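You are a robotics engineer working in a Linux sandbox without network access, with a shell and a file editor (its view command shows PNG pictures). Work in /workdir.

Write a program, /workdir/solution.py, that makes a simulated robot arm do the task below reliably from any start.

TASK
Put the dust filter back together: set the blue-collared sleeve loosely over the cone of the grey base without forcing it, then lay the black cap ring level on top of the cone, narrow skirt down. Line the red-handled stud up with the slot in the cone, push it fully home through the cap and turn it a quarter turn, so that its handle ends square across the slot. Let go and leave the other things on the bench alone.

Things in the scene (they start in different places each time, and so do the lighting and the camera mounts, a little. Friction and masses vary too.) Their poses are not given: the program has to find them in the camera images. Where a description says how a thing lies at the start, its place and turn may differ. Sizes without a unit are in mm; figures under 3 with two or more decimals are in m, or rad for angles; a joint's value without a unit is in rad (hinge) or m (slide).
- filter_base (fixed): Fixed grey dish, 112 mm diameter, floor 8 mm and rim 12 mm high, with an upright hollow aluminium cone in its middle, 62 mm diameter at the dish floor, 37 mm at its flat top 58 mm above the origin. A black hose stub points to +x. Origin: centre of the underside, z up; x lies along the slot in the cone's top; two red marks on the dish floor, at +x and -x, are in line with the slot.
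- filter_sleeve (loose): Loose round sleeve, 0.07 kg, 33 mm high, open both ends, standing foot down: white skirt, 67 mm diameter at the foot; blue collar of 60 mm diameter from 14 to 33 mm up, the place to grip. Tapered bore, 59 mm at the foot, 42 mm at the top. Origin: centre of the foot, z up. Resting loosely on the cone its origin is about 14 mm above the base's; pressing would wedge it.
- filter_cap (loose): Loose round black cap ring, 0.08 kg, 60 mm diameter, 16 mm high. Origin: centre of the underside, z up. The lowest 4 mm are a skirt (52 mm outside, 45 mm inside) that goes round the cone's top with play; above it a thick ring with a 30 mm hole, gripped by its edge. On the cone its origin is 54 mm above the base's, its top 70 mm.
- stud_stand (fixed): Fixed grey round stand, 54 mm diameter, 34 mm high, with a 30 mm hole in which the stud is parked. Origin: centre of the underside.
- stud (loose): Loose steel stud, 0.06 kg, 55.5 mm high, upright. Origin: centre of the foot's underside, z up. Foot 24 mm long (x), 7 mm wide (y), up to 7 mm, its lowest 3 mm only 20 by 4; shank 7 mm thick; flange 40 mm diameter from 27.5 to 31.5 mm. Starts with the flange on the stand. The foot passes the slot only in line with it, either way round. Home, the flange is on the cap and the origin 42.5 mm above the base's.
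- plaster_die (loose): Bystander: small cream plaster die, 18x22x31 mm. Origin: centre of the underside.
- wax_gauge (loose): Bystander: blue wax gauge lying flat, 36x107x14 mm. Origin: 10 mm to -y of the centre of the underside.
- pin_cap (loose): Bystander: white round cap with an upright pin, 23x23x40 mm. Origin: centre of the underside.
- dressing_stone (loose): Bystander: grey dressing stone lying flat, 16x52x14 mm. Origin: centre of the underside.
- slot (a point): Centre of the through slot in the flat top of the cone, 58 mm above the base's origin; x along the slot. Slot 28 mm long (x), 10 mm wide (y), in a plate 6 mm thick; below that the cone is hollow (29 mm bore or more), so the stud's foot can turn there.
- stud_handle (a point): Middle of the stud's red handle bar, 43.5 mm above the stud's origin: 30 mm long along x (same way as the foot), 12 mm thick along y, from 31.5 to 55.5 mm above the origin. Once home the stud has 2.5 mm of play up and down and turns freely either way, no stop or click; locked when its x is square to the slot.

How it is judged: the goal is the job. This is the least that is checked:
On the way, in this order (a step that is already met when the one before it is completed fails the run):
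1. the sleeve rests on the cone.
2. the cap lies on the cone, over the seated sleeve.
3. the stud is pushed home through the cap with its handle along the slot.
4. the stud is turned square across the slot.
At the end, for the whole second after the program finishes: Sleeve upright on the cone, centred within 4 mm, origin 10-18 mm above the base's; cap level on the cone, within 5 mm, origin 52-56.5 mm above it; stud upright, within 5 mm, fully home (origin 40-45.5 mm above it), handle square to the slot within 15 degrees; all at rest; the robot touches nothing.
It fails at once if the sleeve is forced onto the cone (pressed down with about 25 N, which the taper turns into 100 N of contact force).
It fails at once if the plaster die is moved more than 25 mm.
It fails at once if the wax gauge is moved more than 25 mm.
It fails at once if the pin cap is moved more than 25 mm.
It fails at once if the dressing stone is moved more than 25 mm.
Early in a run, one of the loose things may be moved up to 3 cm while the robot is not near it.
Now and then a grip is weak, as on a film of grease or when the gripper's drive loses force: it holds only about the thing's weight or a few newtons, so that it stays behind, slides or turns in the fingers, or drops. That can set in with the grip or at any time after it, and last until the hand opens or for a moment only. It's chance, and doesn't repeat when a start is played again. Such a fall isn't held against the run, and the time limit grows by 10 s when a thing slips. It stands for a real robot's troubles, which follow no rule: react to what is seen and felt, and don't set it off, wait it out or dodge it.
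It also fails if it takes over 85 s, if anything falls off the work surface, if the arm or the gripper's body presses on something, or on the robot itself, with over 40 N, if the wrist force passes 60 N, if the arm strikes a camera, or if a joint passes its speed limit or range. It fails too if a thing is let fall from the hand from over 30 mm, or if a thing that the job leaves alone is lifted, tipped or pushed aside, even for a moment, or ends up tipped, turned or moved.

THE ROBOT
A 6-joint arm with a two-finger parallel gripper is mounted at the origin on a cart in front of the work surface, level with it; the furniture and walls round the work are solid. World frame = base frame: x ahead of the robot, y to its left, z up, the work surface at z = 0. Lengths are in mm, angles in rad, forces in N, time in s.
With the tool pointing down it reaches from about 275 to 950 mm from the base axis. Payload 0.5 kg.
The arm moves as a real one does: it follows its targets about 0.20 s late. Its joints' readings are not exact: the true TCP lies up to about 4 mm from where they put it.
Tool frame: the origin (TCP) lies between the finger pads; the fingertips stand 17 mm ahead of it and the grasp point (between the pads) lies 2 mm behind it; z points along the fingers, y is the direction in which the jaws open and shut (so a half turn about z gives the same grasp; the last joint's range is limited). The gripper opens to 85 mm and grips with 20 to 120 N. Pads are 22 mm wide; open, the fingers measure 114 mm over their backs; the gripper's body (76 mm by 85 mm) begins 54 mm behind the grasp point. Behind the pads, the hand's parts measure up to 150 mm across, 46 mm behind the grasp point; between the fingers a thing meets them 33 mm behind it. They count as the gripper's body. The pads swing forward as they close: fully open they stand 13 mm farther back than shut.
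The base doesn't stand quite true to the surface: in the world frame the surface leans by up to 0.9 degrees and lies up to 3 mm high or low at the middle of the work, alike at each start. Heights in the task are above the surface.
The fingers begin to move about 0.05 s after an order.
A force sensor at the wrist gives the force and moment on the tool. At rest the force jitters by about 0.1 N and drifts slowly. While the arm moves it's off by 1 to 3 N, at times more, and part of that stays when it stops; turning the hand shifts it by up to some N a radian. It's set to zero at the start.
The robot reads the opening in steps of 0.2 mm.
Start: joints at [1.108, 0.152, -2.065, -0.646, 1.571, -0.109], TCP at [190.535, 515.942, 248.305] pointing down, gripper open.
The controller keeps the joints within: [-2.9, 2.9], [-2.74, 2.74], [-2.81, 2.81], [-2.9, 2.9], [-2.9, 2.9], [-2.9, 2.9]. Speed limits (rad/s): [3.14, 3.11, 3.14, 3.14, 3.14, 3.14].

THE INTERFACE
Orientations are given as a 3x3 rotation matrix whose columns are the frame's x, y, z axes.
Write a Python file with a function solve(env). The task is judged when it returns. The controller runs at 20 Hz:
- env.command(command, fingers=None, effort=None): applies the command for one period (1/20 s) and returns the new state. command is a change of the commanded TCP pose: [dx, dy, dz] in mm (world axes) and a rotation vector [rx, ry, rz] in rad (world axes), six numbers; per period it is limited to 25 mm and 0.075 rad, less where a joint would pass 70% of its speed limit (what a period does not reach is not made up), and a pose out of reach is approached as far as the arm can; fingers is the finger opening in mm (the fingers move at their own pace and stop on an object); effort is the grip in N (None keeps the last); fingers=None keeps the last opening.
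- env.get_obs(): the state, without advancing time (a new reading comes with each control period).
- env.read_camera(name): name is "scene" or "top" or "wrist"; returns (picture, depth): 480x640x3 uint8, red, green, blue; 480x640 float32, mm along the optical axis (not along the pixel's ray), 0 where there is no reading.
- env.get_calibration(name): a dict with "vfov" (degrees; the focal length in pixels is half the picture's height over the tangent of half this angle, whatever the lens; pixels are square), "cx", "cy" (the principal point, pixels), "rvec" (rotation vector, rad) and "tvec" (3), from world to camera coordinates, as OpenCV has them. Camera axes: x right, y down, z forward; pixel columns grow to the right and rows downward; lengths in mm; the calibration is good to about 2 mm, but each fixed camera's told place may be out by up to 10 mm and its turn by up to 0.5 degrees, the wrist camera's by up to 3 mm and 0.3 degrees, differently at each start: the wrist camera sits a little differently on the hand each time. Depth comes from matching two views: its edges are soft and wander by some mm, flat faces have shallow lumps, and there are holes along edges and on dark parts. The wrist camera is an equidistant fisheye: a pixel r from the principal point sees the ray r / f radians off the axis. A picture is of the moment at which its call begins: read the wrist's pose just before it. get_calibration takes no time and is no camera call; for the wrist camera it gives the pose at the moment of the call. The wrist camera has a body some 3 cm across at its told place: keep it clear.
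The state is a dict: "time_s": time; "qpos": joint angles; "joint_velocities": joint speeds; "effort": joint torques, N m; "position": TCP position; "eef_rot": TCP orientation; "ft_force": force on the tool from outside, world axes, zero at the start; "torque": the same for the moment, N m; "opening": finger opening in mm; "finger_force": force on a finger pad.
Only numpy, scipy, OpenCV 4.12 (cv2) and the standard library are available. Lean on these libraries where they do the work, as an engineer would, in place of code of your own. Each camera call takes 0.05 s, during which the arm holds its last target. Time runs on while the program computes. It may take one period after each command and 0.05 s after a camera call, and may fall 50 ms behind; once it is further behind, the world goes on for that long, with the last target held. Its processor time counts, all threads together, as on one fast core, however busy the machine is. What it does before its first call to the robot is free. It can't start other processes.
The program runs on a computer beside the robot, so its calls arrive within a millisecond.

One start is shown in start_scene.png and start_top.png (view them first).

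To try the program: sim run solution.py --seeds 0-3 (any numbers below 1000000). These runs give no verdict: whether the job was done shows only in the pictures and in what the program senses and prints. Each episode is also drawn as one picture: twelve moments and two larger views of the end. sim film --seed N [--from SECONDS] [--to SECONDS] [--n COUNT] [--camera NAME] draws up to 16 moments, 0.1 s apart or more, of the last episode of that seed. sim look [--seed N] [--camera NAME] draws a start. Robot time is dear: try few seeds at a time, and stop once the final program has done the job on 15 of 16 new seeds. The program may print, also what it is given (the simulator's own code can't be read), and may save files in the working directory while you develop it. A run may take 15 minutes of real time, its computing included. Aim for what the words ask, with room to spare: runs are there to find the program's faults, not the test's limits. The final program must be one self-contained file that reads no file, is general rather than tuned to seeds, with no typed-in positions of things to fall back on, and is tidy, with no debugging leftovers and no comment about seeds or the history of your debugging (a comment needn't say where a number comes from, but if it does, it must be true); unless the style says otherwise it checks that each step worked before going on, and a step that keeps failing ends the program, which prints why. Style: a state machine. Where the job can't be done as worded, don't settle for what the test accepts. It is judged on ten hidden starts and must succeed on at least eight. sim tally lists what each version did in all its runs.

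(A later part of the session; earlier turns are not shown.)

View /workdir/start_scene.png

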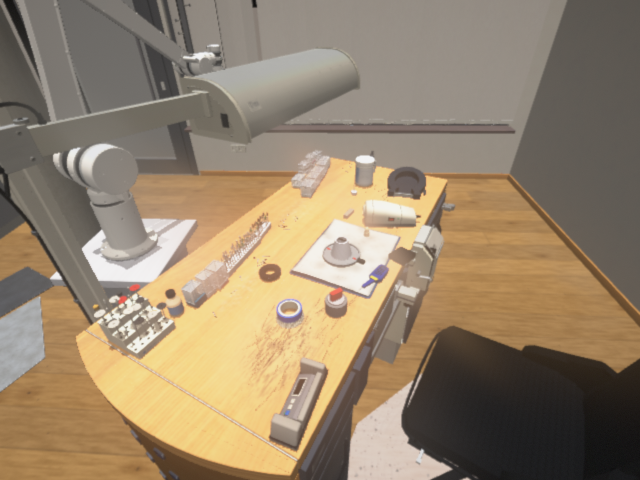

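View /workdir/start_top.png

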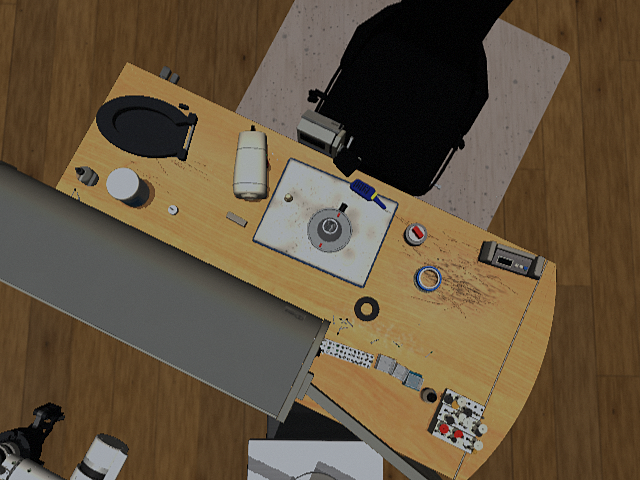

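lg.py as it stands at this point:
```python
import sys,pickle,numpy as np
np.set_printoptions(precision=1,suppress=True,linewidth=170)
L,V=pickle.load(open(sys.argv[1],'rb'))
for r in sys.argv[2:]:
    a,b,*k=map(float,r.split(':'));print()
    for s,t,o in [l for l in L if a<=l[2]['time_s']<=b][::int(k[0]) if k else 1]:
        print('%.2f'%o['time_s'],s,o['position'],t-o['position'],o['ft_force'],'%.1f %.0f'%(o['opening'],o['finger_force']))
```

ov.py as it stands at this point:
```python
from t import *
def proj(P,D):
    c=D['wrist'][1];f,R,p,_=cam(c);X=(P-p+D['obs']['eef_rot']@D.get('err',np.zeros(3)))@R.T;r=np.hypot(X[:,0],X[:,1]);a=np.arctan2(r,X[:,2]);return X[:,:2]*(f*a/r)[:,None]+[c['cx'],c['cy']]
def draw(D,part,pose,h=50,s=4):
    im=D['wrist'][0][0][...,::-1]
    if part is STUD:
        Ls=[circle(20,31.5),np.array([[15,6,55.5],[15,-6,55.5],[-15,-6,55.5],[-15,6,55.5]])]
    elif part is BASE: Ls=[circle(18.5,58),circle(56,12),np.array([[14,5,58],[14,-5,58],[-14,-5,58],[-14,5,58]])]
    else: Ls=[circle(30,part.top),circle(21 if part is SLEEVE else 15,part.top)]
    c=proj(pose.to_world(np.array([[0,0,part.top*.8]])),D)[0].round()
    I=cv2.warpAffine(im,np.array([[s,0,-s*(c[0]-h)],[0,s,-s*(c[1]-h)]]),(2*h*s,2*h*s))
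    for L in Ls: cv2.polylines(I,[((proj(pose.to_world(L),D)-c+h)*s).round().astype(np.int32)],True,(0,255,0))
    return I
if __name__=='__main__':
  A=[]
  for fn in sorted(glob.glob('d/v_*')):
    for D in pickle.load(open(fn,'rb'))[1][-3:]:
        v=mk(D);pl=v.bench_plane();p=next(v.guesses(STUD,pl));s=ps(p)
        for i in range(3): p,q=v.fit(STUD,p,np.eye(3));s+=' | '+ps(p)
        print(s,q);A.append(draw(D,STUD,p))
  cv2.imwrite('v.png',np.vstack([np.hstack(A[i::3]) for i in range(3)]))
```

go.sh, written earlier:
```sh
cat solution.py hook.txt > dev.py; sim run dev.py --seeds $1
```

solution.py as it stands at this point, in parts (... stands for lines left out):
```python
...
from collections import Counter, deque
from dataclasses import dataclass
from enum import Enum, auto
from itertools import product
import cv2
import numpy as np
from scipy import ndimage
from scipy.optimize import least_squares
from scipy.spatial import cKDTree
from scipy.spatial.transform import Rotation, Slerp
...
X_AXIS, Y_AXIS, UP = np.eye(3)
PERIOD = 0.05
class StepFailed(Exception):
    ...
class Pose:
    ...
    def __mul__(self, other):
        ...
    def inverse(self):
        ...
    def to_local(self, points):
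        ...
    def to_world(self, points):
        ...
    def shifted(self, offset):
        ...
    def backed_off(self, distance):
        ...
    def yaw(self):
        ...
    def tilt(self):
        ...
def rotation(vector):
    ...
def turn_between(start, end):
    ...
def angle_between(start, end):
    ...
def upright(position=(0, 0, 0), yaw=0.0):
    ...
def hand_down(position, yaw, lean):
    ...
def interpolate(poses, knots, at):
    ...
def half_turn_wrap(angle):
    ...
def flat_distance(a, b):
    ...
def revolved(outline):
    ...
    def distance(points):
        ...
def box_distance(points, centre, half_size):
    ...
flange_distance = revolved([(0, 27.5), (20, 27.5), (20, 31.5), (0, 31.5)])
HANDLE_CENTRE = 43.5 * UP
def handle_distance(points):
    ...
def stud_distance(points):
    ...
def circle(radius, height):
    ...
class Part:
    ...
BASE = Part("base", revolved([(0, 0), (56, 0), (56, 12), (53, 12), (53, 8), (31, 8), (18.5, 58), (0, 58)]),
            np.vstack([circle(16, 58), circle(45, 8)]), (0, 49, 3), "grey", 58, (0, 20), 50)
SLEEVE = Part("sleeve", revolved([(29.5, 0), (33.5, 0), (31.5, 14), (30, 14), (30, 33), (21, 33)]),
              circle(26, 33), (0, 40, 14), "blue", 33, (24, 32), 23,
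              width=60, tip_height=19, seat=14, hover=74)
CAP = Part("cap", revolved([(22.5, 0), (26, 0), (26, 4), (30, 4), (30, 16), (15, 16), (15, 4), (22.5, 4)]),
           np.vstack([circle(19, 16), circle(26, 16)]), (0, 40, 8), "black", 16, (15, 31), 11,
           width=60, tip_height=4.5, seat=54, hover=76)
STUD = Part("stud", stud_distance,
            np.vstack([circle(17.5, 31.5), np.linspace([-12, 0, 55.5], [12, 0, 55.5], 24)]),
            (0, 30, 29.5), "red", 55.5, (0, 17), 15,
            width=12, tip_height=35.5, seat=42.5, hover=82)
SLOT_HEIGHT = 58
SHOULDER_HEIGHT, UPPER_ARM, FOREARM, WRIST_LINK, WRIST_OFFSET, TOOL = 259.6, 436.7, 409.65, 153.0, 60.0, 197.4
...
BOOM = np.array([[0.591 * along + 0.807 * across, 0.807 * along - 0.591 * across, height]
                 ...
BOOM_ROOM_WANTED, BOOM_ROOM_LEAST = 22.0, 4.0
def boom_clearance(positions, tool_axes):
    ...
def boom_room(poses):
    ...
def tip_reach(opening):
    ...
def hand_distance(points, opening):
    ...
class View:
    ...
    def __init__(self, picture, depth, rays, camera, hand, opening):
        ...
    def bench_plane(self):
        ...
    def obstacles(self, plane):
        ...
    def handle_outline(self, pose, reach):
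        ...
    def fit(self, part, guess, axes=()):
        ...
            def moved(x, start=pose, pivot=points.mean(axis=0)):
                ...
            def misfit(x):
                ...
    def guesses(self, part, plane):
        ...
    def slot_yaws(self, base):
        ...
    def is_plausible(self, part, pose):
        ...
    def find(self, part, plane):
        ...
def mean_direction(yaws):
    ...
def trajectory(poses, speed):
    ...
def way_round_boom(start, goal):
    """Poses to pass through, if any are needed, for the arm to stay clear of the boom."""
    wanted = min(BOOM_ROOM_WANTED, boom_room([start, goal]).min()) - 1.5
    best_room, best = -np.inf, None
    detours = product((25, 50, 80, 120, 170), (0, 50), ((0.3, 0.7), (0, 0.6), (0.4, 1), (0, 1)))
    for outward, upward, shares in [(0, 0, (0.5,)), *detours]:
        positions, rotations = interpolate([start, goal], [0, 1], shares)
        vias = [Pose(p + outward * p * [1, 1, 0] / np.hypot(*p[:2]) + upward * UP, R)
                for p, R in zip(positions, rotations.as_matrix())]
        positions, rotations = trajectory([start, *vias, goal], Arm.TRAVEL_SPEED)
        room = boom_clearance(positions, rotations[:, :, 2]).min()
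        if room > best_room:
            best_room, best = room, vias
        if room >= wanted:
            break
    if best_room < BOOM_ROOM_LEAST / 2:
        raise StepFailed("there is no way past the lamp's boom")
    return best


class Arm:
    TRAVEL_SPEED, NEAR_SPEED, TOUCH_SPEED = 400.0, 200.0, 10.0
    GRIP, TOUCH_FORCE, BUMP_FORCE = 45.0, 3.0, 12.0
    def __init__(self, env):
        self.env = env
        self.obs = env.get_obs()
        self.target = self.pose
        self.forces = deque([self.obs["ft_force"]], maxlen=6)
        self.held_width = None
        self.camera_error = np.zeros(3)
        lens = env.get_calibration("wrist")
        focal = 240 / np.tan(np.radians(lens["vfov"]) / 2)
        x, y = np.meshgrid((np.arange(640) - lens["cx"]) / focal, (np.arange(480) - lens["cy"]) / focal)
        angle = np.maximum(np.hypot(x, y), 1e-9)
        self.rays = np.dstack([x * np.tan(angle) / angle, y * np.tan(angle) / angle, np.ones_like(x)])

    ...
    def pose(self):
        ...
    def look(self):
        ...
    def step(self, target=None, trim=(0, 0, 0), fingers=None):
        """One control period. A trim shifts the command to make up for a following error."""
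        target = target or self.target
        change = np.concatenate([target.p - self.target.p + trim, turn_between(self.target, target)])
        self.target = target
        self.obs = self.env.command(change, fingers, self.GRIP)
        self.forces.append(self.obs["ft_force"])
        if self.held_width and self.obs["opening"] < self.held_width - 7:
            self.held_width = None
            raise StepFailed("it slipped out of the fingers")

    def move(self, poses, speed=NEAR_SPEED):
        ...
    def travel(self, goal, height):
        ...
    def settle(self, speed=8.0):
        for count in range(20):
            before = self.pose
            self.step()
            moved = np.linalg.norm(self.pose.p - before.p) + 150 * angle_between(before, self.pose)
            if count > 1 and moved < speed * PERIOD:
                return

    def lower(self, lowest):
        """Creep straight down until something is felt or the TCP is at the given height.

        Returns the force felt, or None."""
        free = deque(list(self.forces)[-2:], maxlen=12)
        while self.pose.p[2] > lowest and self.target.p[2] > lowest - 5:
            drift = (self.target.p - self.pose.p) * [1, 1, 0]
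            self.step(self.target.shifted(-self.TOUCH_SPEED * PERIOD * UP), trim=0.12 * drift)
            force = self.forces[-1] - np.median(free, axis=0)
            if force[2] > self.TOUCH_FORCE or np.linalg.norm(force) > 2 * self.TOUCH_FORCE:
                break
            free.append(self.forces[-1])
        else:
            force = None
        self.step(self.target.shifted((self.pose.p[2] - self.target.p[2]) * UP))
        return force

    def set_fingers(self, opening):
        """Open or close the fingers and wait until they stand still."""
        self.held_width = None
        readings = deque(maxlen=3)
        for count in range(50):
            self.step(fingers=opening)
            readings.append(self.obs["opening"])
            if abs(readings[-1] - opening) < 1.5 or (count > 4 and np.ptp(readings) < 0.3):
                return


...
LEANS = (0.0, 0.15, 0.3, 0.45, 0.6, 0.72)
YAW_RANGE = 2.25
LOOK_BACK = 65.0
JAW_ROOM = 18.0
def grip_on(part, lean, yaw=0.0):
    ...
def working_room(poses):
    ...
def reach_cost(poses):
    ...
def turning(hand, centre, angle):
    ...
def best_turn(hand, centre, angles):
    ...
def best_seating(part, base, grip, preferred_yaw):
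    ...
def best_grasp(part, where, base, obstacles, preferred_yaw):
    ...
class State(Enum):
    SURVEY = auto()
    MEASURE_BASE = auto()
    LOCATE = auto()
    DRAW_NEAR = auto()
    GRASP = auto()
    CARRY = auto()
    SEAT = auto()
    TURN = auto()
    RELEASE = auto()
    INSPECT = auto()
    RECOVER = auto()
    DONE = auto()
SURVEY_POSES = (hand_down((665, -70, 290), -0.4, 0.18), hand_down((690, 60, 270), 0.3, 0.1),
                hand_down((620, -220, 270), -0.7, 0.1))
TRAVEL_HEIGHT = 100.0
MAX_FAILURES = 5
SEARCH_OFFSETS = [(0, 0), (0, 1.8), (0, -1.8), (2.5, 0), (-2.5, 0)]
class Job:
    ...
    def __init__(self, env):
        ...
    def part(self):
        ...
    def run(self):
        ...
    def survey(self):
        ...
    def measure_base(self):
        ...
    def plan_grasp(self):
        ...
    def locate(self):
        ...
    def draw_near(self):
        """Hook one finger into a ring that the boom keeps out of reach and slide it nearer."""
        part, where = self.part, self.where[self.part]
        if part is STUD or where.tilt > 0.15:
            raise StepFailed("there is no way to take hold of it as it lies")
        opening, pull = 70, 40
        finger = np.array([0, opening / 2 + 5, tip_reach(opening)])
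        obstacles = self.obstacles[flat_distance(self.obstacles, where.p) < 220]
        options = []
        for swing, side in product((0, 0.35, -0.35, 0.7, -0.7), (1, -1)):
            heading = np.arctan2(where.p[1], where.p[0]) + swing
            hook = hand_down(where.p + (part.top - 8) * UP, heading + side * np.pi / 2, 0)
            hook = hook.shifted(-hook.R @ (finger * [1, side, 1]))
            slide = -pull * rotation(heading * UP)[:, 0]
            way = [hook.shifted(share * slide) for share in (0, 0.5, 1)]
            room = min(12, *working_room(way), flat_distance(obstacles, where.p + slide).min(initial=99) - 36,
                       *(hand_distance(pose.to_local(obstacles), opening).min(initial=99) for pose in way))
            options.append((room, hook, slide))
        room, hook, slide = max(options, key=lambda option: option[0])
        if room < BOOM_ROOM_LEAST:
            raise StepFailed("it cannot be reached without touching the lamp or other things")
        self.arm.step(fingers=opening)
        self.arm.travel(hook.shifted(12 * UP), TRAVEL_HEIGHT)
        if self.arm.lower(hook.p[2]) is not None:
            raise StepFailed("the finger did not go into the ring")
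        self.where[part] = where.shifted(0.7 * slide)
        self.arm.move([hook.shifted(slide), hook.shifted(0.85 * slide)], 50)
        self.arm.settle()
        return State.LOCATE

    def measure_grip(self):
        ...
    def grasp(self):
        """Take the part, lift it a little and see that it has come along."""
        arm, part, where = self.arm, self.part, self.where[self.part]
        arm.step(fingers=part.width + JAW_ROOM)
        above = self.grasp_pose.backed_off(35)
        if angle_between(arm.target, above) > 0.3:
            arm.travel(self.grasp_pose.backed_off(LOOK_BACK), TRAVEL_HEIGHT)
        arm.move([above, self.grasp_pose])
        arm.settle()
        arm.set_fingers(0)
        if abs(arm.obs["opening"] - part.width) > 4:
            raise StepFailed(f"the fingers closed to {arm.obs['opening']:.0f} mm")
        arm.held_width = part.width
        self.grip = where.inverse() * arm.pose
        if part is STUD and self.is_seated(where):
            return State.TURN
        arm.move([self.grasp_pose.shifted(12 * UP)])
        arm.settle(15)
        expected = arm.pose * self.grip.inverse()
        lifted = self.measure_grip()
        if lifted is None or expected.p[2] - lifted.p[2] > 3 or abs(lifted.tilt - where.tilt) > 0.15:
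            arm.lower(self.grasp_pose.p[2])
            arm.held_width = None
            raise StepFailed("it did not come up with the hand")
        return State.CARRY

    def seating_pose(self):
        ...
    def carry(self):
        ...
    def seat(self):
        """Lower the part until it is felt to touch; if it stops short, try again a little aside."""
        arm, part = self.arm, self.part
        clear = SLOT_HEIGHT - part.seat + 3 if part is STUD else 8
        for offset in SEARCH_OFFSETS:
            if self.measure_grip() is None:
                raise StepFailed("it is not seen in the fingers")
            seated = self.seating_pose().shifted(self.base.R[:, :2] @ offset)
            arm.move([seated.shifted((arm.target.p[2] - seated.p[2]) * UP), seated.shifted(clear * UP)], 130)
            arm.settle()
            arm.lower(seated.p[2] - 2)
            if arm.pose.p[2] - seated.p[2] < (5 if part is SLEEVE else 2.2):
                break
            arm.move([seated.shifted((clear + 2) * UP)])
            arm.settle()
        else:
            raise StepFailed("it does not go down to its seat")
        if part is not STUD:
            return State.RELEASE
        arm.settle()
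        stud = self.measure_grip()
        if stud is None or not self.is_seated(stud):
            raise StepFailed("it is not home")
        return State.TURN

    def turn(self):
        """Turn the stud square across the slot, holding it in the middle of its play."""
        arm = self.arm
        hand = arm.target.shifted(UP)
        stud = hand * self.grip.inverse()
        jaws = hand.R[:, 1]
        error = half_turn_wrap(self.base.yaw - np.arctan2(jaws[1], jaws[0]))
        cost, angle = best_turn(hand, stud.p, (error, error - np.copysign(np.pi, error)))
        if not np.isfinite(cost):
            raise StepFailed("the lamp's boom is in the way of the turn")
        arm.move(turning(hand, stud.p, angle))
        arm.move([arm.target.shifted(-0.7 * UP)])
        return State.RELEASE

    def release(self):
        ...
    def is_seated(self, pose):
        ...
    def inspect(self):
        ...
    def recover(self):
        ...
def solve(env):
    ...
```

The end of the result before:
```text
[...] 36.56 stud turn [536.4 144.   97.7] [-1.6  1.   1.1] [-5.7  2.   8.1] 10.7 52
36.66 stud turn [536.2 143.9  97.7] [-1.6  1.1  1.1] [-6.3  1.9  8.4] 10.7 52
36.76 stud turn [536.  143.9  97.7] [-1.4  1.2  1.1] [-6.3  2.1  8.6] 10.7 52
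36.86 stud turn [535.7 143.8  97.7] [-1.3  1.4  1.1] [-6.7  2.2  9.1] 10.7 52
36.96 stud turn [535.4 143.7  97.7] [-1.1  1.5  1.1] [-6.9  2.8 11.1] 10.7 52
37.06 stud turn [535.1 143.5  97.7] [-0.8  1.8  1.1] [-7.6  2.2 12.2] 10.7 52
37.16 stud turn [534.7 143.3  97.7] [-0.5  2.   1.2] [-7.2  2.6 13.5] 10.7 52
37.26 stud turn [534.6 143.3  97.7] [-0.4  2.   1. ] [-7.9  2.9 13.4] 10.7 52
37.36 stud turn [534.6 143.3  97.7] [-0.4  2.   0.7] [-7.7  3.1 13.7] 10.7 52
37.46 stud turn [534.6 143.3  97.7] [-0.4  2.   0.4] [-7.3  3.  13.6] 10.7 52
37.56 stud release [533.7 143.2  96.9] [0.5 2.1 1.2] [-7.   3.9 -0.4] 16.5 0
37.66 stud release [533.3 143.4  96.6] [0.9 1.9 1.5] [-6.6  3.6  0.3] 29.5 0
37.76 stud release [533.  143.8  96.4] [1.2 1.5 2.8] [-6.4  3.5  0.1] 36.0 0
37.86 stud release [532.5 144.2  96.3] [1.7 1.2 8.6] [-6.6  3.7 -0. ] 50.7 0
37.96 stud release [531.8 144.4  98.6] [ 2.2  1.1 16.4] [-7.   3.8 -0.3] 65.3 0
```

```bash
cd /workdir; cat > ed.py <<'E'
def edit(*pairs,fn='solution.py'):
    s=open(fn).read()
    for a,b in zip(pairs[::2],pairs[1::2]):
        if isinstance(a,tuple):
            assert s.count(a[0])==1,a;i=s.index(a[0]);j=s.index(a[1],i);s=s[:i]+b+s[j:]
        else:
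            assert s.count(a)==1,a;s=s.replace(a,b)
    open(fn,'w').write(s)
E
python - <<'E'
from ed import edit
edit("GRIP, TOUCH_FORCE, BUMP_FORCE = 45.0, 3.0, 12.0","CLOSING_GRIP, HOLDING_GRIP, TOUCH_FORCE, BUMP_FORCE = 20.0, 45.0, 3.0, 12.0",
"        self.held_width = None\n        self.camera_error","        self.held_width = None\n        self.effort = self.CLOSING_GRIP\n        self.camera_error",
"fingers, self.GRIP)","fingers, self.effort)",
("    def lower(self","    def set_fingers"),'''    def lower(self, lowest, touch=TOUCH_FORCE):
        """Creep straight down until something is felt or the TCP is at the given height.

        Returns whether something was felt; if so, the hand has eased off again."""
        free = deque(list(self.forces)[-2:], maxlen=12)
        felt = False
        while not felt and self.pose.p[2] > lowest and self.target.p[2] > lowest - 5:
            drift = (self.target.p - self.pose.p) * [1, 1, 0]
            self.step(self.target.shifted(-self.TOUCH_SPEED * PERIOD * UP), trim=0.12 * drift)
            force = self.forces[-1] - np.median(free, axis=0)
            felt = force[2] > touch or np.linalg.norm(force) > 2 * touch
            free.append(self.forces[-1])
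        self.step(self.target.shifted((self.pose.p[2] - self.target.p[2] + 0.8 * felt) * UP))
        for _ in range(10):
            if not felt or self.forces[-1][2] - np.median(free, axis=0)[2] < 2:
                break
            self.step(self.target.shifted(0.12 * UP))
        return felt

''',
"        self.held_width = None\n        readings","        self.held_width, self.effort = None, self.CLOSING_GRIP\n        readings",
"if self.arm.lower(hook.p[2]) is not None:","if self.arm.lower(hook.p[2]):",
"        arm.set_fingers(0)\n","        arm.set_fingers(part.width + 5)\n        arm.set_fingers(0)\n",
"        arm.settle(15)\n","        arm.effort = arm.HOLDING_GRIP\n        arm.settle(15)\n",
"            arm.lower(seated.p[2] - 2)\n","""            if part is SLEEVE:
                arm.lower(seated.p[2] + 1.5, touch=1.5)
            else:
                arm.lower(seated.p[2] - 2)
""",
'''"""Lower the part until it is felt to touch; if it stops short, try again a little aside."""''','''"""Lower the part until it is felt to touch; if it stops short, try again a little aside.

        The sleeve is stopped just above its seat, so that it settles under its own weight alone."""''',
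"hand = arm.target.shifted(UP)","hand = arm.target.shifted((arm.pose.p[2] + 1.2 - arm.target.p[2]) * UP)",
"        arm.move([arm.target.shifted(-0.7 * UP)])\n","        arm.move([arm.target.shifted(-0.7 * UP)])\n        arm.settle()\n",
)
edit("                    s+=' | dF","""                    W=[(round(o['time_s'],2),round(o['finger_force']),round(o['opening'])) for o in O if o['finger_force']<15 and (n in('carry','seat','turn') or n=='grasp' and o['opening']<part.width+1)]
                    if len(W)>(n=='grasp'): s+=' WEAK %d %s'%(len(W),W[:3]+W[-1:])
                    s+=' | dF""",fn='hook.txt')
E
sh go.sh 2-7 | grep -v drawn
```

```text
seed 2: ran (38.08 s, 0.28 s of it while the program computed)
  peaks (forces smoothed over 0.04 s; joint_speed as a share of its limit): {'wrist_N': 14.83, 'joint_speed': 0.41}
  printed:
    d/r_19545204.pkl
      2.7 sleeve survey  | dF 3.1 room 29
      6.6 sleeve measure_base [674.  -88.   -4.4] yaw -28.1 tilt 0.0 cam [-2.1  0.1  0. ] | dF 2.7 room 59
      8.1 sleeve locate [ 547.9 -309.1   -5. ] yaw 0.0 tilt 0.0 grasp [ 548.2 -309.3   27.5] yaw -30.0 tilt 8.6 | dF 1.8 room 59
     10.4 sleeve grasp inhand [ 4.3 -0.1 34.3] yaw -30.2 tilt 8.0 w 58.5 ff 51 | dF 12.4 room 22
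     12.1 sleeve carry  | dF 1.9 room 29
     14.2 sleeve seat inhand [ 4.4 -0.2 34.3] yaw -30.2 tilt 8.0 w 58.5 ff 51 at [-0.3  0.4 15. ] | dF 0.8 room 43
     15.5 sleeve release  | dF 1.7 room 43
     15.5 sleeve inspect [-0.2  0.5 12.8] yaw 28.1 tilt 0.0
     16.9 cap locate [490.8  -1.9  -2.8] yaw 0.0 tilt 0.0 grasp [492.6  -3.   17.9] yaw -30.0 tilt 34.4 | dF 2.0 room 58
     19.3 cap grasp inhand [10.8 -0.2 20.9] yaw -34.9 tilt 34.1 w 57.9 ff 48 WEAK 6 [(18.73, 12, 59), (18.78, 7, 60), (18.83, 5, 60), (18.98, 4, 60)] | dF 16.4 room 29
     21.0 cap carry  | dF 3.0 room 29
     23.4 cap seat inhand [10.7 -0.1 20.9] yaw -34.8 tilt 33.9 w 57.9 ff 49 at [ 0.   0.8 53.3] | dF 7.9 room 23
     24.6 cap release  | dF 7.2 room 23
     24.6 cap inspect [ 0.2  0.3 53.3] yaw 28.1 tilt 0.0
     26.2 stud locate [ 656.8 -258.8    1.3] yaw -10.1 tilt 0.0 grasp [ 656.8 -258.8   54.1] yaw -10.1 tilt 0.0 | dF 1.6 room 28
     28.5 stud grasp inhand [-0.7 -0.3 54.1] yaw -0.1 tilt 1.2 w 10.9 ff 51 | dF 8.5 room 17
     30.0 stud carry  | dF 2.2 room 23
     33.6 stud seat inhand [-0.7 -0.7 54. ] yaw -0.1 tilt 1.3 w 10.9 ff 52 at [ 0.7 -0.6 42.4] | dF 9.2 room 57
     35.5 stud turn  | dF 3.9 room 57
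     36.7 stud release  | dF 11.7 room 57
     36.7 stud inspect [-0.9  1.7 42.3] yaw 90.4 tilt 0.0
    The filter is assembled and locked.
seed 3: ran (49.9 s, 0.35 s of it while the program computed)
  peaks (forces smoothed over 0.04 s; joint_speed as a share of its limit): {'wrist_N': 10.64, 'joint_speed': 0.39}
  printed:
    d/r_19544991.pkl
      2.7 sleeve survey  | dF 3.2 room 29
      6.8 sleeve measure_base [504.9 113.6  -0. ] yaw 5.9 tilt 0.0 cam [ 1.2 -0.3  0. ] | dF 3.0 room 25
      8.8 sleeve locate [ 581.  -321.1   -3. ] yaw 0.0 tilt 0.0 grasp [ 581.3 -321.    29.5] yaw 15.0 tilt 8.6 | dF 1.9 room 25
     11.1 sleeve grasp inhand [ 4.2 -0.1 34.3] yaw 15.1 tilt 7.9 w 59.5 ff 21 | dF 9.8 room 12
     11.3 sleeve carry  WEAK 3 [(11.19, 8, 59), (11.24, 3, 55), (11.29, 3, 47), (11.29, 3, 47)] | dF 6.7 room 18
    sleeve, CARRY: it slipped out of the fingers
     11.6 sleeve recover  | dF 0.9 room 20
     13.7 sleeve survey  | dF 1.8 room 26
     15.7 sleeve locate [ 582.5 -320.8   -3. ] yaw 0.0 tilt 0.0 grasp [ 582.8 -320.7   29.6] yaw 30.0 tilt 8.6 | dF 2.0 room 43
     18.0 sleeve grasp inhand [ 3.9  0.  34.8] yaw 30.3 tilt 8.1 w 58.3 ff 48 | dF 9.4 room 12
     20.6 sleeve carry  | dF 2.4 room 18
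     22.7 sleeve seat inhand [ 3.9 -0.2 34.7] yaw 30.3 tilt 8.1 w 58.3 ff 48 at [-0.2  0.  15.7] | dF 3.6 room 23
     24.1 sleeve release  | dF 4.1 room 23
     24.1 sleeve inspect [-0.4 -1.1 13.9] yaw -5.9 tilt 0.0
     26.3 cap locate [ 531.1 -210.9   -1.4] yaw 0.0 tilt 0.0 grasp [ 531.4 -210.7   16.6] yaw 30.0 tilt 8.6 | dF 2.4 room 25
     28.7 cap grasp inhand [ 2.6  0.1 20.2] yaw 30.2 tilt 8.0 w 57.9 ff 48 | dF 16.9 room 43
     31.3 cap carry  | dF 2.4 room 21
     33.6 cap seat inhand [ 2.6  0.  20.2] yaw 30.2 tilt 7.9 w 57.9 ff 49 at [ 0.3 -0.1 53.9] | dF 10.9 room 22
     34.8 cap release  | dF 5.1 room 22
     34.8 cap inspect [-0.6 -0.3 54.2] yaw -5.9 tilt 0.0
     37.4 stud locate [689.  -86.7   3.9] yaw -26.1 tilt 0.0 grasp [695.8 -90.   59.7] yaw -26.1 tilt 25.8 | dF 3.1 room 21
     39.8 stud grasp inhand [17.6 -0.1 55.4] yaw -0.0 tilt 25.5 w 10.5 ff 50 | dF 7.4 room 17
     41.5 stud carry  | dF 2.5 room 22
     45.2 stud seat inhand [17.5 -0.2 55.4] yaw -0.0 tilt 25.4 w 10.5 ff 51 at [ 0.6 -1.2 42.1] | dF 11.3 room 28
     47.2 stud turn  | dF 10.7 room 28
     48.4 stud release  | dF 1.6 room 59
     48.4 stud inspect [-0.  -0.2 42.9] yaw -89.7 tilt 0.0
    The filter is assembled and locked.
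seed 4: ran (44.98 s, 0.28 s of it while the program computed)
  peaks (forces smoothed over 0.04 s; joint_speed as a share of its limit): {'wrist_N': 12.81, 'joint_speed': 0.47}
  printed:
    d/r_19545250.pkl
      2.7 sleeve survey  | dF 4.8 room 29
      6.7 sleeve measure_base [672.7  54.1  -7. ] yaw -28.4 tilt 0.0 cam [ 0.2 -0.4  0. ] | dF 5.0 room 34
      8.7 sleeve locate [ 489.3 -340.4   -7.7] yaw 0.0 tilt 0.0 grasp [ 489.3 -340.4   23.3] yaw -30.0 tilt 0.0 | dF 2.2 room 29
     11.0 sleeve grasp inhand [-0.3  0.  32.6] yaw -30.0 tilt 0.9 w 59.1 ff 48 | dF 7.8 room 22
     13.3 sleeve carry  | dF 2.0 room 28
     15.6 sleeve seat inhand [-0.2 -0.2 32.6] yaw -30.0 tilt 0.8 w 59.1 ff 49 at [-0.1  0.3 14.7] | dF 4.4 room 27
     16.9 sleeve release  | dF 5.8 room 27
     16.9 sleeve inspect [-0.4 -0.6 13.9] yaw 28.4 tilt 0.0
     18.5 cap locate [ 516.1 -230.4   -6.7] yaw 0.0 tilt 0.0 grasp [ 516.1 -230.4    9.8] yaw -30.0 tilt 0.0 | dF 2.7 room 26
     21.0 cap grasp inhand [ 0.3 -0.2 16.9] yaw -30.0 tilt 0.8 w 59.5 ff 17 | dF 14.3 room 31
     22.9 cap carry  | dF 2.3 room 24
     25.0 cap seat inhand [ 0.2 -0.  16.9] yaw -30.0 tilt 0.6 w 59.5 ff 17 at [ 0.8  0.5 51.3] | dF 2.6 room 28
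     26.2 cap release  | dF 2.2 room 28
     26.2 cap inspect [ 0.8  0.8 54.1] yaw 28.4 tilt 0.0
     27.9 stud locate [645.1 -55.8  -0.7] yaw 32.8 tilt 0.0 grasp [645.1 -55.8  52.1] yaw 32.8 tilt 0.0 | dF 3.5 room 32
     30.2 stud grasp inhand [ 0.7 -0.5 53.6] yaw 0.0 tilt 0.9 w 10.9 ff 50 | dF 9.2 room 38
     32.2 stud carry  | dF 3.5 room 35
     36.1 stud seat inhand [ 0.7 -0.2 53.7] yaw 0.0 tilt 1.0 w 10.9 ff 51 at [ 1.4 -0.2 45.6] | dF 6.6 room 31
    stud, SEAT: it is not home
     36.1 stud recover 
     36.9 stud carry  | dF 1.0 room 31
     40.5 stud seat inhand [ 0.4 -0.2 53.6] yaw 0.0 tilt 1.3 w 10.9 ff 52 at [ 0.9 -0.4 43. ] | dF 8.7 room 30
     42.4 stud turn  | dF 8.6 room 30
     43.6 stud release  | dF 13.5 room 30
     43.6 stud inspect [ 0.4 -0.8 42.6] yaw 90.3 tilt 0.0
    The filter is assembled and locked.
seed 5: ran (38.19 s, 0.24 s of it while the program computed)
  peaks (forces smoothed over 0.04 s; joint_speed as a share of its limit): {'wrist_N': 9.59, 'joint_speed': 0.41}
  printed:
    d/r_19544939.pkl
      2.7 sleeve survey  | dF 6.3 room 29
      6.8 sleeve measure_base [618.3  -7.7  -5.7] yaw -14.7 tilt 0.0 cam [1.6 0.2 0. ] | dF 4.4 room 22
      8.3 sleeve locate [ 460.  -197.2   -5.4] yaw -0.0 tilt 0.0 grasp [ 460.6 -197.5   28.3] yaw -30.0 tilt 17.2 | dF 1.7 room 33
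     10.5 sleeve grasp inhand [ 8.9  0.2 34.1] yaw -31.1 tilt 16.7 w 58.7 ff 49 | dF 10.5 room 32
     12.3 sleeve carry  | dF 1.6 room 30
     14.5 sleeve seat inhand [ 9.   0.3 34.2] yaw -31.1 tilt 16.7 w 58.7 ff 49 at [-0.3  0.3 14.6] | dF 2.6 room 45
     15.8 sleeve release  | dF 3.2 room 45
     15.8 sleeve inspect [-0.3  0.5 13.9] yaw 14.7 tilt 0.0
     17.2 cap locate [ 595.  -237.4   -6.6] yaw 0.0 tilt 0.0 grasp [ 595.3 -237.5   11.4] yaw -30.0 tilt 8.6 | dF 2.6 room 59
     19.6 cap grasp inhand [ 2.   0.1 19.5] yaw -30.2 tilt 7.9 w 58.5 ff 48 | dF 12.1 room 17
     21.3 cap carry  | dF 2.1 room 23
     23.6 cap seat inhand [ 2.   0.3 19.5] yaw -30.2 tilt 8.0 w 58.5 ff 49 at [ 0.5  0.1 54.2] | dF 7.0 room 31
     24.9 cap release  | dF 7.5 room 31
     24.9 cap inspect [-0.1 -0.1 54. ] yaw 14.7 tilt 0.0
     26.3 stud locate [700.7 -96.   -0.3] yaw 9.2 tilt 0.0 grasp [703.3 -95.6  54. ] yaw 9.2 tilt 8.6 | dF 2.3 room 40
     28.6 stud grasp inhand [ 5.  -0.4 55.2] yaw -0.0 tilt 7.7 w 10.9 ff 51 | dF 9.2 room 36
     30.1 stud carry  | dF 2.7 room 41
     33.7 stud seat inhand [ 4.4 -0.1 55.2] yaw -0.0 tilt 6.9 w 10.9 ff 52 at [ 0.1  0.1 42.9] | dF 9.5 room 33
     35.6 stud turn  | dF 7.0 room 20
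     36.8 stud release  | dF 6.8 room 20
     36.8 stud inspect [ 0.   1.3 42.5] yaw 88.5 tilt 0.0
    The filter is assembled and locked.
seed 6: stopped at 37.88 s: the force at the wrist passed 60 N (37.88 s, 0.24 s of it while the program computed)
  peaks (forces smoothed over 0.04 s; joint_speed as a share of its limit): {'wrist_N': 60.55, 'joint_speed': 0.29}
  printed:
    d/r_19670112.pkl
      2.7 sleeve survey  | dF 6.2 room 29
      6.9 sleeve measure_base [505.6  66.8   0.4] yaw -8.3 tilt 0.0 cam [1.3 0.5 0. ] | dF 4.8 room 36
      8.4 sleeve locate [ 537.4 -208.    -1.8] yaw 0.0 tilt 0.0 grasp [ 538.9 -209.5   33.4] yaw -45.0 tilt 34.4 | dF 2.0 room 36
     10.9 sleeve grasp inhand [18.2 -0.3 32. ] yaw -50.3 tilt 33.9 w 58.1 ff 48 | dF 9.2 room 27
     12.7 sleeve carry  | dF 3.7 room 33
     14.9 sleeve seat inhand [18.1 -0.2 31.9] yaw -50.3 tilt 33.9 w 58.1 ff 48 at [-0.1  0.3 14.6] | dF 0.9 room 22
     16.2 sleeve release  | dF 1.2 room 22
     16.2 sleeve inspect [ 0.1 -0.  13.2] yaw 8.3 tilt 0.0
     18.1 cap locate [ 510.3 -322.6   -1.2] yaw 0.0 tilt 0.0 grasp [ 511.5 -321.9   18.9] yaw 30.0 tilt 25.8 | dF 2.3 room 46
     20.5 cap grasp inhand [ 8.1 -0.5 20.9] yaw 32.5 tilt 25.1 w 57.5 ff 48 | dF 12.7 room 21
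     23.0 cap carry  | dF 3.3 room 19
     25.3 cap seat inhand [ 8.  -0.4 20.8] yaw 32.5 tilt 25.0 w 57.5 ff 49 at [ 0.5 -0.  54.1] | dF 9.6 room 21
     26.4 cap release  | dF 6.6 room 21
     26.4 cap inspect [-0.2  0.1 54.4] yaw 8.3 tilt 0.0
     28.3 stud locate [651.9 -53.3   5. ] yaw -7.3 tilt 0.0 grasp [661.6 -54.5  61. ] yaw -7.3 tilt 34.4 | dF 4.4 room 27
     30.5 stud grasp inhand [23.4 -0.2 53.3] yaw -0.0 tilt 33.7 w 10.5 ff 50 | dF 6.6 room 26
     32.1 stud carry  | dF 3.0 room 32
     35.8 stud seat inhand [22.7 -0.3 53.6] yaw -0.0 tilt 32.7 w 10.5 ff 51 at [-0.1  0.  42.2] | dF 11.0 room 32
     37.0 stud turn  | dF 11.2 room 32
    stud, TURN: the hand bumped into something
     37.0 stud recover 
     37.5 stud carry  | dF 65.1 room 33
    stud, CARRY: the hand bumped into something
     37.5 stud recover 
     37.8 stud carry  | dF 32.3 room 35
seed 7: ran (40.46 s, 0.31 s of it while the program computed)
  peaks (forces smoothed over 0.04 s; joint_speed as a share of its limit): {'wrist_N': 15.28, 'joint_speed': 0.51}
  printed:
    d/r_19678491.pkl
      4.3 sleeve survey  | dF 4.7 room 29
      7.8 sleeve measure_base [626.4  69.6  -3.4] yaw -18.7 tilt 0.0 cam [-0.6 -1.2  0. ] | dF 2.2 room 29
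      9.4 sleeve locate [ 561.7 -224.6   -4.7] yaw 0.0 tilt 0.0 grasp [ 562.  -224.8   27.8] yaw -30.0 tilt 8.6 | dF 1.7 room 28
     11.6 sleeve grasp inhand [ 4.1 -0.3 33.5] yaw -30.3 tilt 7.8 w 58.5 ff 53 | dF 10.6 room 39
     13.4 sleeve carry  | dF 2.5 room 27
     15.6 sleeve seat inhand [ 4.1 -0.2 33.6] yaw -30.3 tilt 7.8 w 58.5 ff 53 at [-0.3  0.3 14.5] | dF 0.8 room 21
     16.9 sleeve release  | dF 1.6 room 21
     16.9 sleeve inspect [-0.1 -0.2 12.3] yaw 18.7 tilt 0.0
     18.5 cap locate [ 444.9 -115.4   -2.6] yaw 0.0 tilt 0.0 grasp [ 446.1 -116.1   17.5] yaw -30.0 tilt 25.8 | dF 2.0 room 32
     21.7 cap grasp inhand [ 7.4 -0.  19.9] yaw -32.5 tilt 24.9 w 59.1 ff 20 | dF 18.8 room 20
     23.4 cap carry  | dF 2.2 room 19
     25.6 cap seat inhand [ 7.4 -0.2 19.9] yaw -32.4 tilt 24.7 w 59.3 ff 20 at [ 0.5  0.2 51.1] | dF 3.9 room 48
     26.7 cap release  | dF 3.4 room 48
     26.7 cap inspect [-0.  -0.  53.7] yaw 18.7 tilt 0.0
     28.3 stud locate [ 645.8 -136.     2.2] yaw 24.5 tilt 0.0 grasp [ 648.2 -134.9   56.5] yaw 24.5 tilt 8.6 | dF 2.8 room 63
     30.6 stud grasp inhand [ 5.5 -0.8 55.3] yaw 0.0 tilt 7.6 w 10.7 ff 50 | dF 9.4 room 52
     32.4 stud carry  | dF 3.0 room 37
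     36.0 stud seat inhand [ 5.4 -0.8 55.2] yaw 0.0 tilt 7.5 w 10.7 ff 52 at [ 0.5  0.7 42.8] | dF 8.9 room 28
     37.9 stud turn  | dF 10.3 room 20
     39.0 stud release  | dF 1.7 room 20
     39.0 stud inspect [ 0.9  0.3 42.7] yaw 89.8 tilt 0.0
    The filter is assembled and locked.
6 run
```

```bash
cd /workdir; python lg.py d/r_19670112.pkl 35.1:37.2; python lg.py d/r_19545250.pkl 20.2:21.1:2 24.4:25:2 34.8:36.2:2; python lg.py d/r_19544991.pkl 10.3:11.3;  python lg.py d/r_19678491.pkl 19.8:21.7:2; cat > e.py <<'E'
from ov import *
A=[]
for fn,st,g in [('d/r_19545250.pkl','stud seat',0),('d/r_19670112.pkl','stud seat',.6)]:
  for D in pickle.load(open(fn,'rb'))[1]:
    if D['state']==st:
        v=mk(D);p,q=v.fit(STUD,v.hand*grip_on(STUD,g).inverse(),[v.hand.R[:,1]]);print(ps(p),q);A.append(draw(D,STUD,p,80,3))
cv2.imwrite('v.png',np.vstack([np.hstack(A[:3]),np.hstack(A[3:6])]))
E
python e.py
```

View /workdir/v.png

```text

35.14 stud seat [515.6  65.1 100. ] [-0.1  0.  -2.8] [ 0.1 -3.8  3.7] 10.5 50
35.19 stud seat [515.7  65.1  99.9] [-0.3  0.   0.9] [-0.8 -4.1  7.3] 10.5 51
35.24 stud seat [515.7  65.1  99.9] [-0.3  0.   1.1] [-1.  -4.1  7.8] 10.5 51
35.29 stud seat [515.7  65.1  99.9] [-0.3  0.   1.2] [-1.  -4.3  7.7] 10.5 51
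35.34 stud seat [515.7  65.1  99.9] [-0.3  0.   1.3] [-1.  -4.2  7.7] 10.5 51
35.39 stud seat [515.7  65.1  99.9] [-0.3  0.   1.4] [-1.2 -4.2  7.6] 10.5 51
35.44 stud seat [515.7  65.1  99.9] [-0.3  0.   1.5] [-0.9 -4.2  7.7] 10.5 51
35.49 stud seat [515.7  65.1  99.9] [-0.2  0.   1.7] [-0.2 -4.1  7.9] 10.5 51
35.54 stud seat [515.7  65.1  99.9] [-0.2  0.   1.8] [ 0.1 -4.   7.9] 10.5 51
35.59 stud seat [515.6  65.1  99.9] [-0.2  0.   1.9] [ 0.6 -4.1  8. ] 10.5 51
35.64 stud seat [515.6  65.1  99.9] [-0.2  0.   2. ] [ 1.  -4.2  8.1] 10.5 51
35.69 stud seat [515.6  65.1  99.9] [-0.2  0.   2.1] [ 1.2 -4.1  8.2] 10.5 51
35.74 stud seat [515.6  65.1  99.9] [-0.1  0.   2.1] [ 1.4 -4.1  8.4] 10.5 51
35.79 stud seat [515.6  65.1  99.9] [-0.1  0.   2.1] [ 1.7 -4.1  8.5] 10.5 51
35.84 stud seat [515.6  65.1  99.9] [-0.1  0.   2.1] [ 1.8 -4.2  8.6] 10.5 51
35.94 stud turn [515.6  65.1  99.9] [-0.1  0.1  1.9] [ 2.1 -4.1  8.6] 10.5 51
35.99 stud turn [515.5  65.1  99.9] [-0.1  0.4  1.7] [ 2.2 -3.7  8.7] 10.5 51
36.04 stud turn [515.5  65.   99.9] [-0.   0.8  1.6] [ 2.5 -2.5  9.1] 10.5 51
36.09 stud turn [515.3  65.   99.9] [0.2 1.4 1.4] [ 2.  -2.   9.2] 10.5 51
36.14 stud turn [514.9  64.9 100. ] [0.6 2.1 1.2] [ 1.7 -2.   7. ] 10.5 51
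36.19 stud turn [514.5  65.  100. ] [1.  2.8 1.1] [ 1.6 -2.6  4.7] 10.5 51
36.24 stud turn [514.1  65.1 100.1] [1.3 3.3 1. ] [ 1.5 -2.9  2.3] 10.5 50
36.29 stud turn [513.7  65.5 100.2] [1.6 3.6 0.9] [ 1.2 -3.7  0. ] 10.5 50
36.34 stud turn [513.2  66.  100.2] [1.9 3.7 0.9] [ 1.8 -3.   0.2] 10.5 50
36.39 stud turn [512.7  66.7 100.2] [2.2 3.7 0.9] [ 0.8 -2.6 -0.5] 10.5 50
36.44 stud turn [513.1  67.3 100.4] [1.6 3.7 0.7] [ 0.2 -2.8 -2.4] 10.5 50
36.49 stud turn [514.4  68.  100.9] [-0.   3.6  0.2] [ 1.3 -3.  -2.5] 10.5 50
36.54 stud turn [515.1  68.7 100.9] [-1.1  3.5  0.2] [ 1.2 -2.9 -2.2] 10.5 50
36.59 stud turn [515.   69.4 100.3] [-1.3  3.4  0.9] [ 0.2 -2.   2.4] 10.5 50
36.64 stud turn [515.2  69.9  99.9] [-1.9  3.4  1.2] [-1.1 -1.7 15. ] 10.5 51
36.69 stud turn [515.5  70.5 100. ] [-1.8  2.3  1.1] [-0.4 -2.4 10.4] 10.5 51
36.74 stud turn [515.3  71.3 100.1] [-1.2  0.9  1.1] [ 0.6 -2.6 10.3] 10.5 51
36.79 stud turn [514.8  72.  100.1] [-0.4 -0.4  1. ] [ 1.5 -2.8  8. ] 10.5 51
36.84 stud turn [514.7  72.2 100.2] [-0.  -1.2  1. ] [ 1.7 -3.7  7.3] 10.5 51
36.89 stud turn [514.   72.7 100.1] [ 0.9 -2.3  1. ] [ 1.9 -3.6  9.6] 10.5 51
36.94 stud turn [513.1  73.3 100.2] [ 2.1 -3.6  0.9] [ 0.7 -2.3  3.5] 10.5 50
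36.99 stud turn [512.4  73.2 100.3] [ 2.9 -4.2  0.8] [ 1.4 -3.   0.5] 10.5 50
37.04 stud turn [512.2  72.8 100.3] [ 3.2 -4.4  0.9] [ 0.4 -3.3  2. ] 10.5 50
37.09 stud carry [512.4  72.2 100.2] [ 3.1 -3.8  3.2] [ 0.2 -3.5  2.2] 10.5 50
37.14 stud carry [512.6  71.4 100.3] [ 2.8 -3.   7.9] [ 0.7 -3.6  0.5] 10.5 50
37.19 stud carry [512.4  70.7 100.6] [ 3.  -2.3 14.6] [ 1.  -2.9 -2.5] 10.5 50

20.23 cap grasp [ 516.4 -231.3   11. ] [-0.3  0.9 -1.2] [-2.3  6.6 13.7] 59.7 21
20.32 cap grasp [ 516.7 -231.5   11.1] [-0.7  1.1 -1.3] [1.2 4.6 0. ] 59.5 22
20.43 cap grasp [ 516.7 -231.5   11.1] [-0.7  1.1 -1.3] [1.2 4.7 1.6] 59.3 23
20.52 cap grasp [ 516.7 -231.5   11. ] [-0.7  1.1  2.4] [1.7 4.5 1.9] 59.3 23
20.62 cap grasp [ 516.4 -231.3   10.7] [-0.3  0.9  7.5] [2.  4.3 1.8] 59.5 20
20.73 cap grasp [ 515.6 -230.8   11.8] [ 0.5  0.4 10. ] [ 0.9  4.5 -1.4] 59.5 17
20.82 cap grasp [ 516.8 -231.6   17.2] [-0.7  1.2  4.6] [ 1.2  4.3 -0.3] 59.5 17
20.93 cap grasp [ 517.9 -232.2   21.5] [-1.8  1.8  0.3] [ 1.1  4.4 -0.7] 59.5 17
21.02 cap grasp [ 517.7 -232.1   22.7] [-1.6  1.7 -0.9] [ 0.8  4.7 -0.7] 59.5 17

24.43 cap seat [672.7  54.3  66.2] [-0.4 -0.1 -2.9] [ 1.3  4.6 -0.8] 59.5 17
24.52 cap seat [672.8  54.3  65.3] [-0.4 -0.1 -3. ] [ 1.   4.6 -0.8] 59.5 17
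24.62 cap seat [672.8  54.3  64.4] [-0.5 -0.1 -3.1] [ 1.3  4.8 -0.8] 59.5 17
24.73 cap seat [673.1  54.3  63.9] [-0.8 -0.1 -3.5] [0.9 4.5 1.7] 59.5 17
24.82 cap seat [673.2  54.2  63.1] [-0.8 -0.1 -3.8] [1.1 4.1 1.7] 59.5 17
24.93 cap seat [673.2  54.2  62.1] [-0.8 -0.1 -3.8] [0.9 4.  1.6] 59.5 17

34.81 stud seat [671.1  55.1  92.6] [ 0.1 -0.4 -2. ] [ 1.3  4.6 -1. ] 10.9 51
34.91 stud seat [671.1  55.1  91.6] [ 0.1 -0.4 -2. ] [ 1.   4.3 -0.8] 10.9 51
35.01 stud seat [671.2  55.1  90.7] [ 0.  -0.4 -2. ] [ 1.3  4.4 -0.7] 10.9 51
35.11 stud seat [671.5  55.1  89.9] [-0.4 -0.4 -2.3] [ 1.3  4.4 -0.6] 10.9 51
35.21 stud seat [672.3  55.1  89.7] [-1.1 -0.4 -3. ] [0.7 4.4 2.4] 10.9 51
35.31 stud seat [672.8  55.1  89.7] [-1.6 -0.3  0.9] [0.6 4.8 3.6] 10.9 51
35.41 stud seat [672.9  54.7  89.7] [-1.7  0.   1.2] [0.8 5.1 3.1] 10.9 51
35.51 stud seat [672.8  54.4  89.6] [-1.6  0.4  1.5] [1.4 5.3 5.7] 10.9 51
35.61 stud seat [672.8  54.2  89.6] [-1.6  0.6  1.7] [1.5 5.4 5.7] 10.9 52
35.71 stud seat [672.5  54.   89.6] [-1.3  0.7  2. ] [1.7 4.8 3.2] 10.9 51
35.81 stud seat [672.   53.9  89.7] [-0.8  0.9  1.9] [ 1.2  4.5 -0.9] 10.9 51
35.91 stud seat [672.1  53.8  90.5] [-0.9  1.   1.1] [ 1.3  4.5 -0.7] 10.9 51
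36.01 stud seat [672.3  53.8  91.6] [-1.1  1.   0.1] [ 1.3  4.3 -0.6] 10.9 51
36.11 stud seat [672.5  53.8  92.3] [-1.3  1.  -0.6] [ 1.3  4.9 -0.6] 10.9 51

10.34 sleeve grasp [ 582.1 -320.8   31. ] [-0.8 -0.1 -1.5] [-0.9 -0.1  5.1] 59.7 21
10.39 sleeve grasp [ 582.1 -320.8   31. ] [-0.8 -0.1 -1.5] [-1.  -0.   5.3] 59.7 21
10.44 sleeve grasp [ 582.1 -320.8   31. ] [-0.8 -0.1 -1.5] [-1.  -0.1  5.2] 59.7 21
10.49 sleeve grasp [ 582.1 -320.8   31. ] [-0.8 -0.1 -1.5] [-1.1 -0.2  5.4] 59.7 21
10.54 sleeve grasp [ 582.1 -320.8   31. ] [-0.8 -0.1 -0.3] [-0.9 -0.   5.4] 59.7 21
10.59 sleeve grasp [ 582.1 -320.8   31. ] [-0.8 -0.1  2.1] [-1.  -0.   5.2] 59.7 21
10.64 sleeve grasp [ 582.1 -320.8   31. ] [-0.8 -0.1  4.5] [-1.  -0.1  5.2] 59.7 21
10.69 sleeve grasp [ 582.1 -320.8   31. ] [-0.8 -0.1  6.9] [-0.9 -0.1  5.3] 59.7 21
10.74 sleeve grasp [ 582.  -320.8   31.1] [-0.7 -0.2  9.2] [ 1.6 -1.9  2. ] 59.5 21
10.79 sleeve grasp [ 581.2 -320.3   31.3] [ 0.1 -0.7 10.1] [ 0.  -1.  -1.8] 59.5 22
10.84 sleeve grasp [ 580.5 -319.8   32.5] [ 0.8 -1.1  8.9] [ 0.1 -0.7 -2. ] 58.5 48
10.89 sleeve grasp [ 580.4 -319.8   34.6] [ 0.9 -1.2  6.8] [ 0.1 -1.1 -1.7] 58.5 48
10.94 sleeve grasp [ 580.8 -320.    37. ] [ 0.5 -1.   4.5] [ 0.4 -1.2 -1.1] 58.5 48
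10.99 sleeve grasp [ 581.1 -320.2   38.9] [ 0.2 -0.8  2.6] [ 0.5 -1.3 -1.1] 58.5 48
11.04 sleeve grasp [ 581.2 -320.3   40.1] [ 0.1 -0.7  1.4] [ 0.1 -1.2 -1. ] 59.3 26
11.09 sleeve grasp [ 581.3 -320.3   40.8] [ 0.  -0.6  0.7] [ 0.2 -1.2 -1.4] 59.5 21
11.19 sleeve carry [ 581.3 -320.3   41.3] [ 0.  -0.7  2.6] [ 0.4 -1.  -1.2] 59.5 8
11.24 sleeve carry [ 581.4 -320.4   41.7] [-0.1 -0.5  7.1] [-0.3 -0.7  5.5] 54.9 3
11.29 sleeve carry [ 581.8 -320.6   43.2] [-0.5 -0.3 13. ] [ 0.8 -0.5  4.6] 47.2 3

19.82 cap grasp [ 469.9 -130.3   74. ] [ -6.7   4.4 -15.6] [-0.8 -3.2 -0.6] 78.0 0
19.93 cap grasp [ 467.  -129.    67.3] [ -8.7   5.9 -20.5] [-0.6 -3.1 -0.7] 78.0 0
20.02 cap grasp [ 462.4 -126.9   57.1] [ -9.    6.6 -22.1] [-1.  -3.7 -1.1] 78.0 0
20.12 cap grasp [ 457.4 -124.6   45.8] [ -8.4   6.8 -21.3] [-1.3 -3.1 -0.6] 78.0 0
20.23 cap grasp [ 452.4 -122.3   34.7] [ -5.9   6.  -16.1] [-0.3 -2.4 -0.9] 78.0 0
20.32 cap grasp [ 448.2 -120.4   25.7] [-2.1  4.3 -8.2] [-1.4 -3.6 -1.2] 78.0 0
20.43 cap grasp [ 446.2 -118.8   20.7] [-0.2  2.7 -3.3] [-1.1 -3.2 -1.2] 78.0 0
20.52 cap grasp [ 446.2 -117.9   19.2] [-0.1  1.8 -1.7] [-1.  -3.4 -0.9] 78.0 0
20.62 cap grasp [ 446.5 -117.4   19. ] [-0.4  1.3 -1.5] [-0.8 -3.6 -0.8] 78.0 0
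20.73 cap grasp [ 446.6 -117.1   18.8] [-0.5  1.  -1.3] [-0.8 -3.4 -0.8] 72.4 0
20.82 cap grasp [ 446.4 -116.8   18.5] [-0.3  0.8 -1.1] [-0.8 -3.3 -0.7] 65.1 0
20.93 cap grasp [ 446.7 -116.8   18.6] [-0.7  0.8 -1.1] [-3.7 -3.1 14.4] 59.3 20
21.02 cap grasp [ 446.7 -116.8   18.6] [-0.7  0.8 -1.1] [-3.7 -3.1 14.2] 59.3 20
21.12 cap grasp [ 446.7 -116.8   18.6] [-0.7  0.8  0.1] [-3.7 -3.1 14.2] 59.3 20
21.23 cap grasp [ 446.7 -116.8   18.6] [-0.7  0.8  4.9] [-3.7 -3.1 14.2] 59.3 20
21.32 cap grasp [ 446.1 -116.5   18.9] [0.  0.5 9.4] [-0.8 -3.2 -2. ] 59.1 22
21.43 cap grasp [ 445.  -116.1   21.7] [1.1 0.  7.8] [-0.9 -3.5 -1.8] 58.1 50
21.52 cap grasp [ 445.6 -116.3   26.2] [0.5 0.3 3.3] [-0.8 -3.6 -1.5] 58.1 50
21.62 cap grasp [ 445.9 -116.5   28.7] [0.2 0.4 0.8] [-0.7 -3.3 -1.9] 59.1 21
[671.1  53.   75.6] y-28.4 t0.1 0.75
[673.8  53.1  38.6] y-28.4 t0.2 0.7708333333333334
[673.   52.7  74.4] y-28.4 t0.1 0.7708333333333334
[673.3  53.2  36. ] y-28.4 t0.1 0.7708333333333334
[506.   66.4  83.3] y-8.3 t0.5 0.8125
[505.6  66.8  42.6] y-8.3 t0.1 0.8333333333333334
```

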